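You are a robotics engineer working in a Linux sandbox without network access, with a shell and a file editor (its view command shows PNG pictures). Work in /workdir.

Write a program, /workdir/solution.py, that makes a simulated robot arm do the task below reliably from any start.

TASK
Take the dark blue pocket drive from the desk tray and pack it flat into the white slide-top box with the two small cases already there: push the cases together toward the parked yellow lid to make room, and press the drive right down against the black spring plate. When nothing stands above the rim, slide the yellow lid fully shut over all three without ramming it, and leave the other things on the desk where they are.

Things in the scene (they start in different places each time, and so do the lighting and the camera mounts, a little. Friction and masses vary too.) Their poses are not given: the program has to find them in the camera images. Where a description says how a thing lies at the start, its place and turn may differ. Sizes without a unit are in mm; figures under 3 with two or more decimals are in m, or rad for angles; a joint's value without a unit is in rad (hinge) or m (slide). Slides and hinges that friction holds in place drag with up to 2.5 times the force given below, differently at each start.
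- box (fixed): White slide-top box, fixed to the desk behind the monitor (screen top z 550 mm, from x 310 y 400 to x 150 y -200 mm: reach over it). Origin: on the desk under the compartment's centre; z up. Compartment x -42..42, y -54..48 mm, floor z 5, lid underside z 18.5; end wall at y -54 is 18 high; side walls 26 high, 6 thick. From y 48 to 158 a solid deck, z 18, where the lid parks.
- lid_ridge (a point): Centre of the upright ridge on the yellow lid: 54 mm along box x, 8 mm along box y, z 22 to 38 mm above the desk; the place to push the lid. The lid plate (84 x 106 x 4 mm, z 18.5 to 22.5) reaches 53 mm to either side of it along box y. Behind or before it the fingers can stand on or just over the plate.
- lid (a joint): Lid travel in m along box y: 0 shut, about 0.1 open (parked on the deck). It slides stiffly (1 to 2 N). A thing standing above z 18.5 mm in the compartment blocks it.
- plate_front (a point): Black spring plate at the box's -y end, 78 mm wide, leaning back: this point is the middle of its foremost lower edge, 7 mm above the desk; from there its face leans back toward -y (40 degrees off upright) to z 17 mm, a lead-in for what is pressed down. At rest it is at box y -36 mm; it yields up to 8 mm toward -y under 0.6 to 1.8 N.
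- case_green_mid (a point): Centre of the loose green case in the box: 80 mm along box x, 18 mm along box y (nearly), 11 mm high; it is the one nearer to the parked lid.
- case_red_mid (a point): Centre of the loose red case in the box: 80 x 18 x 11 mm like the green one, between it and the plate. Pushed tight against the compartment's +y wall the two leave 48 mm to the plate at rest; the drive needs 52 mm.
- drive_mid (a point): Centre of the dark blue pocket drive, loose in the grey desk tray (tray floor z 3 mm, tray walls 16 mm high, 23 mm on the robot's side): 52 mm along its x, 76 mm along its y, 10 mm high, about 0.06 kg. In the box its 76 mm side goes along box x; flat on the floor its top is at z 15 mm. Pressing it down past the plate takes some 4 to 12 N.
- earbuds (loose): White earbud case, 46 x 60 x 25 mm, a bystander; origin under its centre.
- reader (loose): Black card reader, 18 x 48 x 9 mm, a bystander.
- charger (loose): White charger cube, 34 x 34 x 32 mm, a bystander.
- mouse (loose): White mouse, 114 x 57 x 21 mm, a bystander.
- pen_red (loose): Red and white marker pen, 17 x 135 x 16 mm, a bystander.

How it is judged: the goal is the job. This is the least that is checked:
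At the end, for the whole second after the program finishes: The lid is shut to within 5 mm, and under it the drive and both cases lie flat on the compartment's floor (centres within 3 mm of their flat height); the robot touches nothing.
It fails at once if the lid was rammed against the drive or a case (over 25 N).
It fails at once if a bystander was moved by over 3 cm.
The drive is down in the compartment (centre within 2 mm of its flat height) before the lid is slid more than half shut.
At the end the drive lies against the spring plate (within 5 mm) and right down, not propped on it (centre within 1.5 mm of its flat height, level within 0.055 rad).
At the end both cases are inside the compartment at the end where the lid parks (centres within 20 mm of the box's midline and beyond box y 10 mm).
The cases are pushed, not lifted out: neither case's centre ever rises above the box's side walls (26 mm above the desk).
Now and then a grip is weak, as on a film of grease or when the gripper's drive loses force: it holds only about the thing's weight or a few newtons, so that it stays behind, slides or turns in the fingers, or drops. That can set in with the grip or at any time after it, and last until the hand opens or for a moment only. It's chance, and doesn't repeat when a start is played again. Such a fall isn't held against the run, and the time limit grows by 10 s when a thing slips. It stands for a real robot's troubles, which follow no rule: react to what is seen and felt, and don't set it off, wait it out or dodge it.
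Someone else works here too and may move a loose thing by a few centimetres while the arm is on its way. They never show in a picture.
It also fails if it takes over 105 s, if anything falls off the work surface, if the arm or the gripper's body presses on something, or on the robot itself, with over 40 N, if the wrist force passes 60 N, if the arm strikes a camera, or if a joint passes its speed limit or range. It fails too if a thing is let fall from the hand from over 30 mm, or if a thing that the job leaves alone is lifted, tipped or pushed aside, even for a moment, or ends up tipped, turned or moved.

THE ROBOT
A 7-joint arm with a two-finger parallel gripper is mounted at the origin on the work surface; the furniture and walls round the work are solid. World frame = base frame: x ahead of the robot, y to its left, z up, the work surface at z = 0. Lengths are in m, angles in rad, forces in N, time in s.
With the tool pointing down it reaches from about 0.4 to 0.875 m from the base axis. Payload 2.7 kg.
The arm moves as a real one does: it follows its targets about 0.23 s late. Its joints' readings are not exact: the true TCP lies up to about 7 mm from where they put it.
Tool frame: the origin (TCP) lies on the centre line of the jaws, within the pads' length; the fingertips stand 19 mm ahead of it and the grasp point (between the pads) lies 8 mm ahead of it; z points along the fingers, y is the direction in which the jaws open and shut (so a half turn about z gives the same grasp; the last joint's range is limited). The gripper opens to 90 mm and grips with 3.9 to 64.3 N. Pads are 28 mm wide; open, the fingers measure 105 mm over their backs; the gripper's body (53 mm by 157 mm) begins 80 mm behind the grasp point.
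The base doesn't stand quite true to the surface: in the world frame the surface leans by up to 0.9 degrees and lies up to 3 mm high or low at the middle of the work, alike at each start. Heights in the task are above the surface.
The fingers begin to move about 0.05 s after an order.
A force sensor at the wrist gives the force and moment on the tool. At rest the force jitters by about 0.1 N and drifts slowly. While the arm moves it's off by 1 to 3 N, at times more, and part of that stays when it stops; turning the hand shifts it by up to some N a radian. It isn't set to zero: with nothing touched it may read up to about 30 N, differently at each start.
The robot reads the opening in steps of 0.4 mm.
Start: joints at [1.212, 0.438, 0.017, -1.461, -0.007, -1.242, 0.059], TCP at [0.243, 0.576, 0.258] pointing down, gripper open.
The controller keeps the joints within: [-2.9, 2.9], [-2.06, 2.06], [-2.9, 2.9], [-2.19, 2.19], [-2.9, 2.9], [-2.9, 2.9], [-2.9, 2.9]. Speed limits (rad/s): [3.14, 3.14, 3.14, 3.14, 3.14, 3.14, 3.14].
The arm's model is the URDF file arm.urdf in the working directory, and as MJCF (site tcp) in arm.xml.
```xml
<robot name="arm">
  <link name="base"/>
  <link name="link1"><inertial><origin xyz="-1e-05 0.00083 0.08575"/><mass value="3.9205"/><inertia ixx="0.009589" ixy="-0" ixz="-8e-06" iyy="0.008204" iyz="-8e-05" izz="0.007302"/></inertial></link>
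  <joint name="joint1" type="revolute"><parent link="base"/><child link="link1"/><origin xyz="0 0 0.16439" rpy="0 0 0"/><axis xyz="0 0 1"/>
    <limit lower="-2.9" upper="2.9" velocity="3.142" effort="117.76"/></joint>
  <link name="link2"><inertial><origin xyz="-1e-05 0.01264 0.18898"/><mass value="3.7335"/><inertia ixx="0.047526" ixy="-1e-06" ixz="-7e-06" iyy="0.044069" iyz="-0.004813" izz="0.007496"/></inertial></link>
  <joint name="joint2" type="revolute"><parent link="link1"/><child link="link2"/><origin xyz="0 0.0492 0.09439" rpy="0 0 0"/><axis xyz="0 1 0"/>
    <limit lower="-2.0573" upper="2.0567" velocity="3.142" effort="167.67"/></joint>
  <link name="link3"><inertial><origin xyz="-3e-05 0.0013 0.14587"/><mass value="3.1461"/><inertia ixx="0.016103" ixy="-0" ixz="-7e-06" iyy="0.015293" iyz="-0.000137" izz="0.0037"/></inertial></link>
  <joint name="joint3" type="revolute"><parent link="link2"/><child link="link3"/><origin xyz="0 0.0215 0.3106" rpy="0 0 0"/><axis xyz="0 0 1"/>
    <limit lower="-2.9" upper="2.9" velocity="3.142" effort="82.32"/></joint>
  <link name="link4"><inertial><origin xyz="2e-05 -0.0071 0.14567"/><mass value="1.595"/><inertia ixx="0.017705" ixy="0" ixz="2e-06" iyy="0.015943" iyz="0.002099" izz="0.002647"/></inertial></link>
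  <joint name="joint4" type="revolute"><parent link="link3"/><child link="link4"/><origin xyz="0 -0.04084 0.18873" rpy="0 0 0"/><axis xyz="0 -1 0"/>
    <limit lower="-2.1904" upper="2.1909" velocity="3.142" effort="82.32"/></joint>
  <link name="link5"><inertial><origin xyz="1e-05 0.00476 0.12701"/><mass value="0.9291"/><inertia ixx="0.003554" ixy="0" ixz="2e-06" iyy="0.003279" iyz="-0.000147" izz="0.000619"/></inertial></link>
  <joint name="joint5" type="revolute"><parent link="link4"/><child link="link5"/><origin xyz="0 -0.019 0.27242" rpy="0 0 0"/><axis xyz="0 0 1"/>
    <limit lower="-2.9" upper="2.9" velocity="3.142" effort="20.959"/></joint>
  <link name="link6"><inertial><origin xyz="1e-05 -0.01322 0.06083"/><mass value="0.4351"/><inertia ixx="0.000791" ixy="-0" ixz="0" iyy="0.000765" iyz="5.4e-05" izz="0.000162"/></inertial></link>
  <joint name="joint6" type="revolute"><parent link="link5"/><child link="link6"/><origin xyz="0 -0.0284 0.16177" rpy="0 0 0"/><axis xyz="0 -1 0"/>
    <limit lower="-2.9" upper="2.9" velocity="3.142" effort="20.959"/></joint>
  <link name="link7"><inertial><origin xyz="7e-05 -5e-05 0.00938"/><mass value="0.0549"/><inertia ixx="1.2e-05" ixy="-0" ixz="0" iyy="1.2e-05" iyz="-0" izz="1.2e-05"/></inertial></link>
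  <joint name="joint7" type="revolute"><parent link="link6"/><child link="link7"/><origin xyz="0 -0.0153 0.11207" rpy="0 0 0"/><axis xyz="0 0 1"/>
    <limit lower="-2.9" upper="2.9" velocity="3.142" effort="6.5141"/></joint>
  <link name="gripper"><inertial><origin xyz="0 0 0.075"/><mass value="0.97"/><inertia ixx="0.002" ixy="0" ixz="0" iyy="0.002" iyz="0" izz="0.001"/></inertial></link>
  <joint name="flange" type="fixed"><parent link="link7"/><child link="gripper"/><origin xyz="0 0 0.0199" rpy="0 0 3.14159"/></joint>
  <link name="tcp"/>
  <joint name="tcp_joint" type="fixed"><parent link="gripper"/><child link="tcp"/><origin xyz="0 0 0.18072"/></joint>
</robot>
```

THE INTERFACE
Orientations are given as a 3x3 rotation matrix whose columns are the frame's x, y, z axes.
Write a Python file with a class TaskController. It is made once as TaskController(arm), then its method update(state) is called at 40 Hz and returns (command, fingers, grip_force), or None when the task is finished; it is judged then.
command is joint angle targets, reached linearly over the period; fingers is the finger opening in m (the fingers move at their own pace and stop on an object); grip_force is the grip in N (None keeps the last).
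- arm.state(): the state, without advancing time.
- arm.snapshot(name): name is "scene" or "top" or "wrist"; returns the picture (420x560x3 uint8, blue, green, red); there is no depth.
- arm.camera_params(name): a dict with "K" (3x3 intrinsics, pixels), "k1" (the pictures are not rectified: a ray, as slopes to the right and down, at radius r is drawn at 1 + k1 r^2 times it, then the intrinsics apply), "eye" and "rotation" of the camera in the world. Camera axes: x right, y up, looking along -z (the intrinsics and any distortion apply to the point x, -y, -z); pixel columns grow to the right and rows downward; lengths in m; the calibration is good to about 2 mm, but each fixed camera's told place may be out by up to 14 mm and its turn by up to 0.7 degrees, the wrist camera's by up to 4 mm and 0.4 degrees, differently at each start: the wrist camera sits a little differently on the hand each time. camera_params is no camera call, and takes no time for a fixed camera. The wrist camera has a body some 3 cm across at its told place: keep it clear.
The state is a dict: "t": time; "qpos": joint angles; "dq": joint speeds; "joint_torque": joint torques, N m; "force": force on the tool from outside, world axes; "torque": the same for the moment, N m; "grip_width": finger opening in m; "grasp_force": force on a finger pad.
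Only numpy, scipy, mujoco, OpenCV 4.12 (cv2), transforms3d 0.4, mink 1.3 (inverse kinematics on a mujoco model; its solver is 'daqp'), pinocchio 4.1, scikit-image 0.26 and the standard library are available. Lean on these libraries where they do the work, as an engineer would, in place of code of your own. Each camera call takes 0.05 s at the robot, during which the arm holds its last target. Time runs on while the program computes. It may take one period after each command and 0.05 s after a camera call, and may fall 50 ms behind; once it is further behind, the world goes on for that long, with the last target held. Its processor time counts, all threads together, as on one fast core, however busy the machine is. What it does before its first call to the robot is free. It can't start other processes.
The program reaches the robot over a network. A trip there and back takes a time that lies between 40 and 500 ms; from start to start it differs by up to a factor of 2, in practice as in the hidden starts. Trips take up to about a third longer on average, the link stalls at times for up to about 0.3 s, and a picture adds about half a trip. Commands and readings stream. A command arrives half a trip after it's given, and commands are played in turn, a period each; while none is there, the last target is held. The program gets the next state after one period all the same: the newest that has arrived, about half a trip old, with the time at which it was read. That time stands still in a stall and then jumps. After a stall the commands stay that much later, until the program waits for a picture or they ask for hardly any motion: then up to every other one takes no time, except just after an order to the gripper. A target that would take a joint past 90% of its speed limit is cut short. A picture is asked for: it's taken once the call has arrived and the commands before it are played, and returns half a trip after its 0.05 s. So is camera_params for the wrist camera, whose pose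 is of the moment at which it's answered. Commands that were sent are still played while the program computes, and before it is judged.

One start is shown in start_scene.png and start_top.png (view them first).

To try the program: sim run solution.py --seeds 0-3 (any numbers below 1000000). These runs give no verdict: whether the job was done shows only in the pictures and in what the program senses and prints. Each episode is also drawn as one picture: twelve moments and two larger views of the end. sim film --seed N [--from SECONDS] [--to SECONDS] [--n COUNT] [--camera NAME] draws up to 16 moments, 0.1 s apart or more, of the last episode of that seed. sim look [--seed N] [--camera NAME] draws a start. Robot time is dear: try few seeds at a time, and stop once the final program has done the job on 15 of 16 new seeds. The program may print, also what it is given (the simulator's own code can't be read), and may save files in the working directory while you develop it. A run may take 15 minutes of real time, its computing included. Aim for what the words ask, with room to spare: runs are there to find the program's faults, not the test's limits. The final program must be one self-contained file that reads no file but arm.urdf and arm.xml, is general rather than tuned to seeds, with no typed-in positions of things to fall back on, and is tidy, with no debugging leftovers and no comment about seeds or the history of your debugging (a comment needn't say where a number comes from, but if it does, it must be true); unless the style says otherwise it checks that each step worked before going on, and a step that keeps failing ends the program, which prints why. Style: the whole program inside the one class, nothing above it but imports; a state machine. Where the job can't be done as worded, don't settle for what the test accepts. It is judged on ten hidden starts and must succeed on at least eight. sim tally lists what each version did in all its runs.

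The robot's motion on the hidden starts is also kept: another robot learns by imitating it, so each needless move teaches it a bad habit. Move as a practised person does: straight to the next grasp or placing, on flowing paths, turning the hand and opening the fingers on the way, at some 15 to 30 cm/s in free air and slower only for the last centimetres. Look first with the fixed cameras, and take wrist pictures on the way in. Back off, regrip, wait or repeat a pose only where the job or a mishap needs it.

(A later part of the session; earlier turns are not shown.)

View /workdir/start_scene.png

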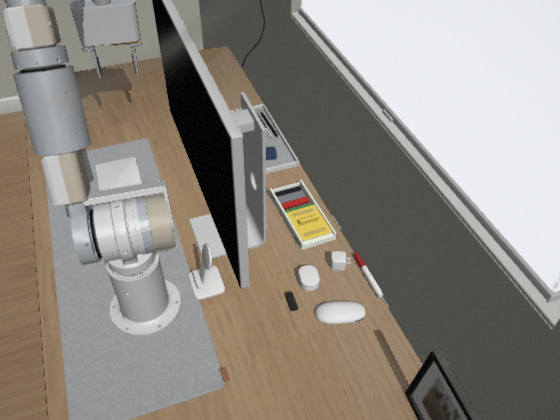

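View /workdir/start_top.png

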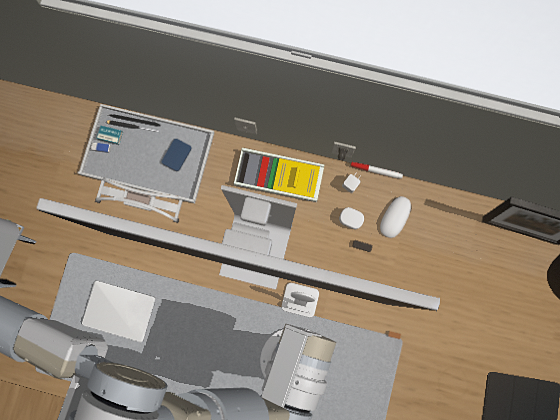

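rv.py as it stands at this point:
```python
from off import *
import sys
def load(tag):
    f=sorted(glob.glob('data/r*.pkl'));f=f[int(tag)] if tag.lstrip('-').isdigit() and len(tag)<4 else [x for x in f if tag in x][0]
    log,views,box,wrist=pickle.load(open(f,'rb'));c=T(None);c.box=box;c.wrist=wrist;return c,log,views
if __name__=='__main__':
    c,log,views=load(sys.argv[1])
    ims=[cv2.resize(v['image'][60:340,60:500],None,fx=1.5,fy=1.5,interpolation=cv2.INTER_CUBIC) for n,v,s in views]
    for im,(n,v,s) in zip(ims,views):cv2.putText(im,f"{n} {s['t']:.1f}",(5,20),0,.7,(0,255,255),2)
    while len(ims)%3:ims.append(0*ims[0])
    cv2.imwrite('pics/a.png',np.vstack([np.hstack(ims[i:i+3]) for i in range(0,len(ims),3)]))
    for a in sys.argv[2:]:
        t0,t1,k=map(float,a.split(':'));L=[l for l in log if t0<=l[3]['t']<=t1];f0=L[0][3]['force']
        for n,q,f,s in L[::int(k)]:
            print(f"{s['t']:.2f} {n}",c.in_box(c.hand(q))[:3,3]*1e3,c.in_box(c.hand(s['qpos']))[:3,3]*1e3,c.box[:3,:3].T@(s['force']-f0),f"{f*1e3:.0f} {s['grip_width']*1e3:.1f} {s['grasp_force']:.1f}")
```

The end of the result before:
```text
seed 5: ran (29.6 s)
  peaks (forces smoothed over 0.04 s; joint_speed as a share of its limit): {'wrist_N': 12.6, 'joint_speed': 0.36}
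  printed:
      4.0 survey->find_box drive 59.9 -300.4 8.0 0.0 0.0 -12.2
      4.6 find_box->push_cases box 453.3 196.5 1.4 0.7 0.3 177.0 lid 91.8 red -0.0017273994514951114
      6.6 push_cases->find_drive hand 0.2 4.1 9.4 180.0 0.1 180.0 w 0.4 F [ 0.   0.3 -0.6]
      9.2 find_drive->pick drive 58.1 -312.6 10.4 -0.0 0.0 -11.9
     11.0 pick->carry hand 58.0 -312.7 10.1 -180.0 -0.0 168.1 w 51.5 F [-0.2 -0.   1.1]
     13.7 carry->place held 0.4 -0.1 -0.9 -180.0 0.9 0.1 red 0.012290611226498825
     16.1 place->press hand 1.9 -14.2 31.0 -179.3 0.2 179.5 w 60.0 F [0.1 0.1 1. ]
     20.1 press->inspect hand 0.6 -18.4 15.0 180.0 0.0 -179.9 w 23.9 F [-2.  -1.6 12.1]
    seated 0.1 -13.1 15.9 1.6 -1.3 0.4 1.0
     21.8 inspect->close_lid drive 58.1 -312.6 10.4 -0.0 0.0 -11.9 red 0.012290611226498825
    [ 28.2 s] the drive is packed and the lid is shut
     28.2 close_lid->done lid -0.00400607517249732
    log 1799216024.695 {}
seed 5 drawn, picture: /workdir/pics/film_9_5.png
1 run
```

```bash
cd /workdir; python rv.py -1 4.6:7.6:4 13.7:20.8:4 21.8:23.2:4 24.5:28:4
```

View /workdir/pics/a.png

```text
4.61 push_cases [ 3.29 -7.52 83.71] [ 3.28 -8.1  84.02] [0. 0. 0.] 0 0.4 0.0
4.72 push_cases [ 3.05 -8.21 80.32] [ 3.29 -7.84 83.91] [-0.05  0.1   0.16] 0 0.4 0.0
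4.83 push_cases [  2.17 -10.67  68.07] [ 3.3  -7.71 83.83] [ 0.11 -0.06 -0.04] 0 0.4 0.0
4.92 push_cases [  1.05 -13.79  52.51] [ 3.23 -7.68 83.65] [ 0.22 -0.05  0.02] 0 0.4 0.0
5.03 push_cases [  0.21 -16.14  38.83] [ 2.59 -7.95 81.51] [ 0.56 -0.43  0.45] 0 0.4 0.0
5.12 push_cases [  0.   -16.72  29.41] [ 1.26 -8.52 74.26] [-0.56 -0.67  0.88] 0 0.4 0.0
5.22 push_cases [  0.   -16.73  21.4 ] [ 0.41 -9.48 64.09] [-0.46  0.6   0.68] 0 0.4 0.0
5.32 push_cases [  0.   -16.47  13.95] [  0.02 -11.88  51.6 ] [-0.12 -0.29 -0.03] 0 0.4 0.0
5.42 push_cases [  0.   -14.42  10.32] [  0.02 -14.14  39.16] [ 0.39  0.04 -0.68] 0 0.4 0.0
5.52 push_cases [  0.   -10.82  10.  ] [  0.03 -15.35  30.38] [ 0.47 -0.03 -0.1 ] 0 0.4 0.0
5.62 push_cases [ 0.   -7.07 10.  ] [  0.05 -16.03  21.53] [ 0.04 -0.01 -0.57] 0 0.4 0.0
5.72 push_cases [ 0.   -3.32 10.  ] [  0.43 -15.88  15.87] [ 0.11 -0.51  0.07] 0 0.4 0.0
5.79 push_cases [ 0.   -0.03 10.  ] [  1.03 -15.51  13.1 ] [-0.01  0.04  0.13] 0 0.4 0.0
5.92 push_cases [ 0.    1.65 10.  ] [  1.17 -12.31  11.01] [0.3  0.17 0.07] 0 0.4 0.0
6.01 push_cases [ 0.    2.48 10.  ] [ 1.02 -8.89 10.08] [-0.09  0.22 -0.01] 0 0.4 0.1
6.12 push_cases [ 0.    3.28 10.  ] [ 0.98 -3.78  8.83] [ 0.23 -0.28 -0.09] 0 0.4 0.0
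6.22 push_cases [ 0.    4.05 10.  ] [ 1.03 -0.36  8.02] [0.3  0.05 0.06] 0 0.4 0.1
6.31 push_cases [ 0.    4.53 10.  ] [1.03 1.49 7.59] [ 0.4  -0.08 -0.17] 0 0.4 0.1
6.42 push_cases [-0.   4.6 10. ] [0.85 2.9  7.9 ] [ 0.08 -0.24 -0.28] 0 0.4 0.1
6.52 push_cases [-0.   4.6 10. ] [0.5  3.56 8.72] [-0.11 -0.19 -0.28] 0 0.4 0.1
6.62 find_drive [-0.   4.6 10. ] [0.22 4.06 9.36] [ 0.03 -0.23 -0.43] 0 0.4 0.1
6.72 find_drive [-0.    4.17 10.01] [0.02 4.11 9.79] [ 0.42 -1.23  0.02] 0 0.4 0.8
6.82 find_drive [-0.    1.11 10.36] [-0.07  4.13 10.03] [ 0.47 -1.96 -0.12] 0 0.4 1.0
6.89 find_drive [ 0.   -5.53 13.9 ] [-0.05  4.14 10.05] [ 0.58 -2.34 -0.23] 0 0.4 1.2
7.03 find_drive [ -0.   -13.8   23.52] [-0.07  4.15 10.08] [ 0.53 -2.32 -0.25] 0 0.4 1.2
7.12 find_drive [ -0.   -24.84  36.81] [-0.09  4.13 10.09] [ 0.23 -2.02 -0.14] 0 0.4 1.2
7.22 find_drive [  0.12 -42.5   50.31] [-0.24  3.97 11.34] [-0.13 -0.07 -0.66] 0 0.4 0.4
7.33 find_drive [  1.75 -65.71  60.79] [ 0.64 -0.54 16.65] [0.3  0.8  0.21] 0 0.4 0.0
7.42 find_drive [  6.27 -91.05  65.37] [ -0.13 -10.46  25.43] [0.24 1.03 0.41] 0 0.4 0.0
7.52 find_drive [  12.47 -117.19   66.51] [ -0.53 -23.35  36.79] [0.28 0.37 0.3 ] 0 0.4 0.0
13.74 place [  0.   -16.    51.98] [  0.1  -16.36  52.03] [0. 0. 0.] 40 51.5 30.0
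13.84 place [  0.03 -16.    50.24] [  0.05 -16.15  52.  ] [ 0.01 -0.16  0.02] 40 51.5 30.0
13.93 place [  0.15 -16.    43.98] [  0.01 -16.06  52.01] [-0.03 -0.23  0.02] 40 51.5 30.0
14.04 place [  0.29 -16.    36.51] [ -0.02 -16.07  51.97] [ 0.15 -0.15 -0.08] 40 51.5 30.0
14.12 place [  0.35 -16.    31.79] [ -0.26 -16.24  51.88] [ 0.61 -0.24  0.12] 40 51.5 30.0
14.24 place [  0.35 -16.    29.13] [ -1.18 -17.05  50.94] [-0.17 -0.61  0.42] 40 51.5 30.0
14.33 place [  0.35 -16.    26.63] [ -1.25 -17.16  46.39] [-0.09 -0.3   0.51] 40 51.5 30.0
14.44 place [  0.35 -16.    24.14] [ -0.38 -16.57  39.07] [-0.3  -0.31  0.  ] 40 51.5 30.0
14.54 place [  0.35 -16.    22.03] [  0.11 -16.17  33.74] [0.33 0.2  0.48] 40 51.5 30.0
14.62 place [  0.35 -16.    21.31] [  0.22 -16.04  30.5 ] [-0.15 -0.31  0.16] 40 51.5 30.0
14.71 place [  0.35 -16.    21.28] [  0.24 -16.01  27.87] [ 0.08 -0.37  0.38] 40 51.5 30.0
14.84 place [  0.35 -16.    21.28] [  0.32 -15.97  24.39] [0.12 0.02 0.13] 40 51.5 30.0
14.94 place [  0.35 -16.    21.28] [  0.39 -15.94  22.68] [ 0.38 -0.01 -0.2 ] 40 51.5 30.0
15.04 place [  0.35 -16.    21.28] [  0.36 -15.94  21.87] [ 0.36 -0.41  0.14] 60 51.5 30.0
15.14 place [  0.35 -16.    21.28] [  0.31 -15.96  21.56] [ 0.32 -0.08  0.05] 60 51.5 30.0
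15.24 place [  0.35 -16.    21.3 ] [  0.24 -16.    21.51] [ 0.5  -0.11  0.91] 60 57.0 0.0
15.26 place [  0.31 -16.25  23.02] [  0.23 -16.02  21.51] [ 0.48 -0.03  0.83] 60 57.8 0.0
15.43 place [  0.15 -17.14  29.07] [  0.23 -16.03  21.44] [ 0.28 -0.19  0.81] 60 60.0 0.0
15.53 place [  0.02 -17.87  34.12] [  0.24 -16.01  21.38] [ 0.49 -0.11  0.74] 60 60.0 0.0
15.63 place [ -0. -18.  35.] [  0.25 -16.02  21.37] [ 0.35 -0.11  0.63] 60 60.0 0.0
15.73 place [  0. -18.  35.] [ -0.14 -14.23  21.44] [0.11 0.07 0.15] 60 60.0 0.0
15.84 place [  0. -18.  35.] [  2.5  -11.63  22.89] [-0.16  0.81  0.07] 60 60.0 0.0
15.94 place [  0. -18.  35.] [  2.51 -12.83  26.74] [ 0.41 -0.3   0.56] 60 60.0 0.0
16.03 place [  0. -18.  35.] [  2.01 -13.94  29.47] [ 0.3  -0.66  0.76] 60 60.0 0.0
16.14 press [  0.   -18.    34.98] [  1.79 -14.32  31.41] [ 0.31 -0.13  0.77] 24 60.0 0.0
16.23 press [  0.   -18.    33.52] [  1.07 -15.3   32.67] [ 0.3  -0.57  0.34] 24 60.0 0.0
16.33 press [  0. -18.  30.] [  0.54 -16.29  33.54] [ 0.22 -0.2   0.76] 24 59.2 0.0
16.43 press [  0.   -18.    27.26] [  0.34 -16.98  33.97] [-0.19 -0.23  0.35] 24 49.7 0.0
16.52 press [  0.   -18.    25.11] [  0.28 -17.48  34.11] [ 0.01 -0.3   0.69] 24 39.0 0.0
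16.64 press [  0.   -18.    23.68] [  0.76 -17.29  32.95] [ 0.54 -0.39  1.23] 24 26.5 0.0
16.73 press [  0.   -18.    22.48] [  0.05 -17.21  31.01] [ 0.05 -0.3   0.64] 24 24.3 0.0
16.82 press [  0.   -18.    21.28] [ -0.75 -17.75  28.52] [0.49 0.05 0.75] 24 23.9 0.0
16.93 press [  0.   -18.    20.08] [ -1.16 -18.43  26.44] [ 0.05 -0.33  0.8 ] 24 23.9 0.0
17.03 press [  0.   -18.    18.88] [ -1.51 -18.98  24.82] [ 0.21 -0.43  1.09] 24 23.9 0.0
17.14 press [  0.   -18.    17.68] [ -1.84 -19.43  23.51] [-0.06  0.1   1.01] 24 23.9 0.0
17.24 press [  0.   -18.    16.48] [ -1.62 -19.4   22.15] [-0.18 -0.47  1.1 ] 24 23.9 0.2
17.31 press [  0.   -18.    15.28] [ -1.17 -19.18  21.13] [-0.24 -0.31  1.9 ] 24 23.9 0.3
17.44 press [  0.   -18.    14.23] [ -0.58 -18.92  19.27] [ 0.01 -0.82  1.99] 24 23.9 0.5
17.53 press [  0.   -18.    13.82] [ -0.33 -18.83  18.06] [-0.21 -0.93  1.78] 24 23.9 0.5
17.63 press [  0.  -18.   13.8] [ -0.11 -18.8   16.77] [ 0.07 -0.43  0.97] 24 23.9 0.0
17.73 press [  0.  -18.   13.8] [  0.58 -18.37  15.27] [ 0.08 -0.5   0.41] 24 23.9 0.0
17.84 press [  0.  -18.   13.8] [  0.59 -18.39  15.03] [ 1.09  0.83 11.75] 24 23.9 5.6
17.93 press [  0.  -18.   13.8] [  0.6  -18.39  15.02] [ 1.8   2.02 12.76] 24 23.9 6.1
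18.02 press [  0.  -18.   13.8] [  0.56 -18.41  15.04] [ 1.63  1.93 12.95] 24 23.9 6.1
18.12 press [  0.  -18.   13.8] [  0.59 -18.41  15.02] [ 1.55  2.16 12.83] 24 23.9 6.1
18.21 press [  0.  -18.   13.8] [  0.59 -18.41  15.02] [ 1.53  2.21 12.73] 24 23.9 6.1
18.33 press [  0.  -18.   13.8] [  0.58 -18.4   15.02] [ 1.61  2.22 12.79] 24 23.9 6.1
18.43 press [  0.  -18.   13.8] [  0.6  -18.4   15.01] [ 1.5   2.18 12.9 ] 24 23.9 6.1
18.53 press [  0.  -18.   13.8] [  0.59 -18.42  15.01] [ 1.49  2.3  12.79] 24 23.9 6.1
18.62 press [  0.  -18.   13.8] [  0.59 -18.41  15.01] [ 1.59  2.19 12.73] 24 23.9 6.1
18.73 press [  0.  -18.   13.8] [  0.59 -18.42  15.01] [ 1.48  2.25 12.82] 24 23.9 6.1
18.82 press [  0.  -18.   13.8] [  0.6  -18.4   15.01] [ 1.65  2.29 12.76] 24 23.9 6.1
18.94 press [  0.  -18.   13.8] [  0.57 -18.41  15.02] [ 1.46  2.16 12.81] 24 23.9 6.1
19.04 press [  0.  -18.   13.8] [  0.61 -18.41  14.99] [ 1.49  2.19 12.83] 24 23.9 6.1
19.13 press [  0.  -18.   13.8] [  0.6  -18.42  15.01] [ 1.54  2.19 12.77] 24 23.9 6.1
19.24 press [  0.  -18.   13.8] [  0.59 -18.41  15.01] [ 1.48  2.06 12.76] 24 23.9 6.1
19.33 press [  0.  -18.   13.8] [  0.58 -18.41  15.02] [ 1.58  2.21 12.84] 24 23.9 6.1
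19.43 press [  0.  -18.   13.8] [  0.59 -18.41  15.02] [ 1.61  2.23 12.87] 24 23.9 6.1
19.53 press [  0.  -18.   13.8] [  0.58 -18.41  15.02] [ 1.48  2.23 12.88] 24 23.9 6.1
19.64 press [  0.  -18.   13.8] [  0.6  -18.4   15.01] [ 1.54  2.25 12.9 ] 24 23.9 6.1
19.73 press [  0.  -18.   13.8] [  0.59 -18.39  15.01] [ 1.62  2.2  13.02] 24 23.9 6.1
19.83 press [  0.  -18.   13.8] [  0.58 -18.42  15.02] [ 1.54  2.25 12.8 ] 24 23.9 6.1
19.93 press [  0.  -18.   13.8] [  0.59 -18.41  15.02] [ 1.53  2.25 12.94] 24 23.9 6.1
20.02 press [  0.  -18.   13.8] [  0.6  -18.4   15.01] [ 1.38  2.35 12.86] 24 23.9 6.1
20.12 inspect [  0.  -18.   13.8] [  0.57 -18.42  15.02] [ 1.58  2.21 12.87] 24 23.9 6.1
20.24 inspect [ -0.   -18.    14.65] [  0.6  -18.42  15.01] [ 1.67  2.27 12.76] 24 23.9 6.1
20.33 inspect [  0.   -17.76  20.63] [  0.59 -18.42  15.02] [ 1.53  2.25 12.87] 24 23.9 6.1
20.41 inspect [  0.   -14.46  31.96] [  0.59 -18.41  15.01] [ 1.6   2.19 12.8 ] 24 23.9 6.1
20.52 inspect [ 0.   -5.02 42.63] [  0.59 -18.42  15.02] [ 1.52  1.99 12.8 ] 24 23.9 6.1
20.64 inspect [ 0.    9.4  50.01] [  0.76 -18.53  15.33] [-0.08 -0.2  -0.43] 24 23.9 0.0
20.73 inspect [ 0.   27.75 53.46] [  2.11 -16.71  20.08] [ 0.3   0.33 -0.73] 24 23.9 0.0
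21.85 close_lid [ 0.   93.75 53.96] [ 0.22 93.23 53.94] [0. 0. 0.] 24 23.9 0.0
21.96 close_lid [ 0.   93.49 50.83] [ 0.18 93.41 53.94] [-0.02  0.19 -0.09] 24 23.9 0.0
22.06 close_lid [ 0.   92.64 42.03] [ 0.11 93.52 53.97] [ 0.1   0.12 -0.05] 24 23.9 0.0
22.15 close_lid [ 0.   91.52 33.84] [ 0.   93.66 53.93] [ 0.12 -0.11  0.33] 24 23.9 0.0
22.26 close_lid [-0.   88.68 29.19] [-1.07 93.89 53.62] [ 0.27 -0.17  0.64] 24 23.9 0.0
22.36 close_lid [-0.   83.58 28.5 ] [-2.43 94.65 50.33] [ 0.33 -0.32  0.96] 24 23.9 0.0
22.47 close_lid [-0.   78.08 28.5 ] [-2.03 95.16 42.55] [0.28 0.48 0.03] 24 23.9 0.0
22.55 close_lid [-0.   72.58 28.5 ] [-1.28 93.81 36.69] [-0.26  1.66 -0.29] 24 23.9 0.0
22.67 close_lid [-0.   67.08 28.5 ] [-0.48 88.89 31.5 ] [ 0.19 -0.14 -0.21] 24 23.9 0.0
22.75 close_lid [-0.   61.58 28.5 ] [ 0.25 84.79 29.58] [-0.39  0.17  0.01] 24 23.9 0.0
22.85 close_lid [-0.   56.08 28.5 ] [ 0.89 81.11 28.47] [-0.7   3.45  1.9 ] 24 23.9 1.3
22.93 close_lid [-0.   50.58 28.5 ] [ 1.52 77.43 27.93] [-1.41  2.98  1.04] 24 23.9 1.4
23.02 close_lid [-0.   45.08 28.5 ] [ 2.03 72.47 27.58] [-0.5   2.97  1.68] 24 23.9 1.4
23.15 close_lid [-0.   39.58 28.5 ] [ 1.73 63.64 27.51] [3.05 3.   0.64] 24 23.9 1.4
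24.52 close_lid [-0.   -7.16 28.5 ] [-0.46 -4.5  28.66] [0. 0. 0.] 24 23.9 1.3
24.61 close_lid [-0.   -7.56 28.5 ] [-0.47 -5.32 28.67] [-0.3  -0.47  0.47] 24 23.9 1.3
24.70 close_lid [-0.   -7.96 28.5 ] [-0.46 -5.91 28.68] [-0.38 -0.24  0.53] 24 23.9 1.3
24.82 close_lid [-0.   -8.36 28.5 ] [-0.45 -6.51 28.67] [-0.91 -0.23  0.89] 24 23.9 1.2
24.88 close_lid [-0.   -8.76 28.5 ] [-0.43 -6.81 28.67] [-1.06 -0.16  0.98] 24 23.9 1.2
25.01 close_lid [-0.   -9.16 28.5 ] [-0.47 -7.37 28.68] [-1.07 -0.26  1.12] 24 23.9 1.2
25.11 close_lid [-0.   -9.56 28.5 ] [-0.4  -7.79 28.68] [-1.53 -0.25  1.68] 24 23.9 1.3
25.19 close_lid [-0.   -9.96 28.5 ] [-0.39 -8.14 28.7 ] [-1.56 -0.13  1.91] 24 23.9 1.3
25.31 close_lid [ -0.   -10.36  28.5 ] [-0.38 -8.63 28.69] [-1.5  -0.12  2.07] 24 23.9 1.3
25.41 close_lid [ -0.   -10.76  28.5 ] [-0.37 -9.02 28.69] [-1.52 -0.5   2.56] 24 23.9 1.3
25.51 close_lid [ -0.   -11.16  28.5 ] [-0.26 -9.39 28.67] [-1.36 -0.28  2.88] 24 23.9 1.2
25.62 close_lid [ -0.   -11.56  28.5 ] [-0.09 -9.8  28.61] [-1.   -0.22  3.25] 24 23.9 1.3
25.71 close_lid [ -0.   -11.96  28.5 ] [ -0.04 -10.17  28.6 ] [-1.21 -0.43  3.56] 24 23.9 1.3
25.81 close_lid [ -0.   -12.36  28.5 ] [  0.   -10.56  28.58] [-0.9  -0.09  3.49] 24 23.9 1.3
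25.91 close_lid [ -0.   -12.76  28.5 ] [  0.05 -10.96  28.54] [-0.79 -0.24  3.59] 24 23.9 1.3
26.02 close_lid [ -0.   -13.16  28.5 ] [  0.08 -11.38  28.53] [-0.8  -0.31  3.94] 24 23.9 1.3
26.11 close_lid [ -0.   -13.56  28.5 ] [  0.05 -11.75  28.54] [-0.68 -0.25  4.07] 24 23.9 1.3
26.21 close_lid [ -0.   -13.96  28.5 ] [  0.06 -12.13  28.52] [-0.64  0.2   4.44] 24 23.9 1.6
26.30 close_lid [ -0.   -14.36  28.5 ] [  0.06 -12.13  28.52] [-0.78  0.82  4.47] 24 23.9 1.8
26.42 close_lid [ -0.   -14.76  28.5 ] [  0.05 -12.17  28.51] [-1.    1.97  4.76] 24 23.9 2.4
26.52 close_lid [ -0.   -15.16  28.5 ] [  0.04 -12.21  28.5 ] [-0.93  2.85  5.25] 24 23.9 2.8
26.60 close_lid [ -0.   -15.56  28.5 ] [  0.04 -12.21  28.5 ] [-1.07  3.49  5.32] 24 23.9 3.1
26.72 close_lid [ -0.   -15.89  28.5 ] [  0.05 -12.22  28.49] [-1.22  4.29  5.62] 24 23.9 3.5
26.79 close_lid [ -0.  -16.   28.5] [  0.05 -12.22  28.49] [-0.94  4.78  5.79] 24 23.9 3.8
26.92 close_lid [  0.  -16.   28.5] [  0.05 -12.26  28.48] [-1.24  5.53  5.77] 24 23.9 4.2
27.02 close_lid [ -0.23 -10.86  29.01] [  0.06 -12.27  28.47] [-1.38  6.17  6.05] 24 23.9 4.5
27.10 close_lid [-0.16 -9.42 29.47] [  0.04 -12.26  28.47] [-1.36  6.86  6.24] 24 24.3 4.8
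27.19 close_lid [-0.03 -6.43 36.37] [  0.04 -12.28  28.47] [-1.36  6.43  5.93] 24 24.3 4.7
27.32 close_lid [ 0.   -5.17 51.13] [  0.05 -12.23  28.47] [-1.6   5.05  5.01] 24 23.9 4.0
27.42 close_lid [ 0.   -4.51 64.82] [  0.11 -12.22  28.47] [-2.43  4.69  4.28] 24 23.9 3.7
27.51 close_lid [ 0.   -4.27 69.8 ] [  0.97 -11.79  29.19] [ 0.5  -2.98  2.02] 24 23.9 0.0
27.60 close_lid [ 0.   -4.26 70.  ] [  2.87 -10.48  35.43] [ 1.16 -2.36  1.86] 24 23.9 0.0
27.72 close_lid [ 0.   -4.26 70.  ] [ 3.67 -7.94 49.52] [ 1.45 -2.14  2.62] 24 23.9 0.0
27.82 close_lid [ 0.   -4.26 70.  ] [ 1.65 -7.22 60.6 ] [ 1.09 -2.78  2.23] 24 23.9 0.0
27.91 close_lid [ 0.   -4.26 70.  ] [ 0.75 -6.59 66.05] [ 0.82 -3.22  2.71] 24 23.9 0.0
```

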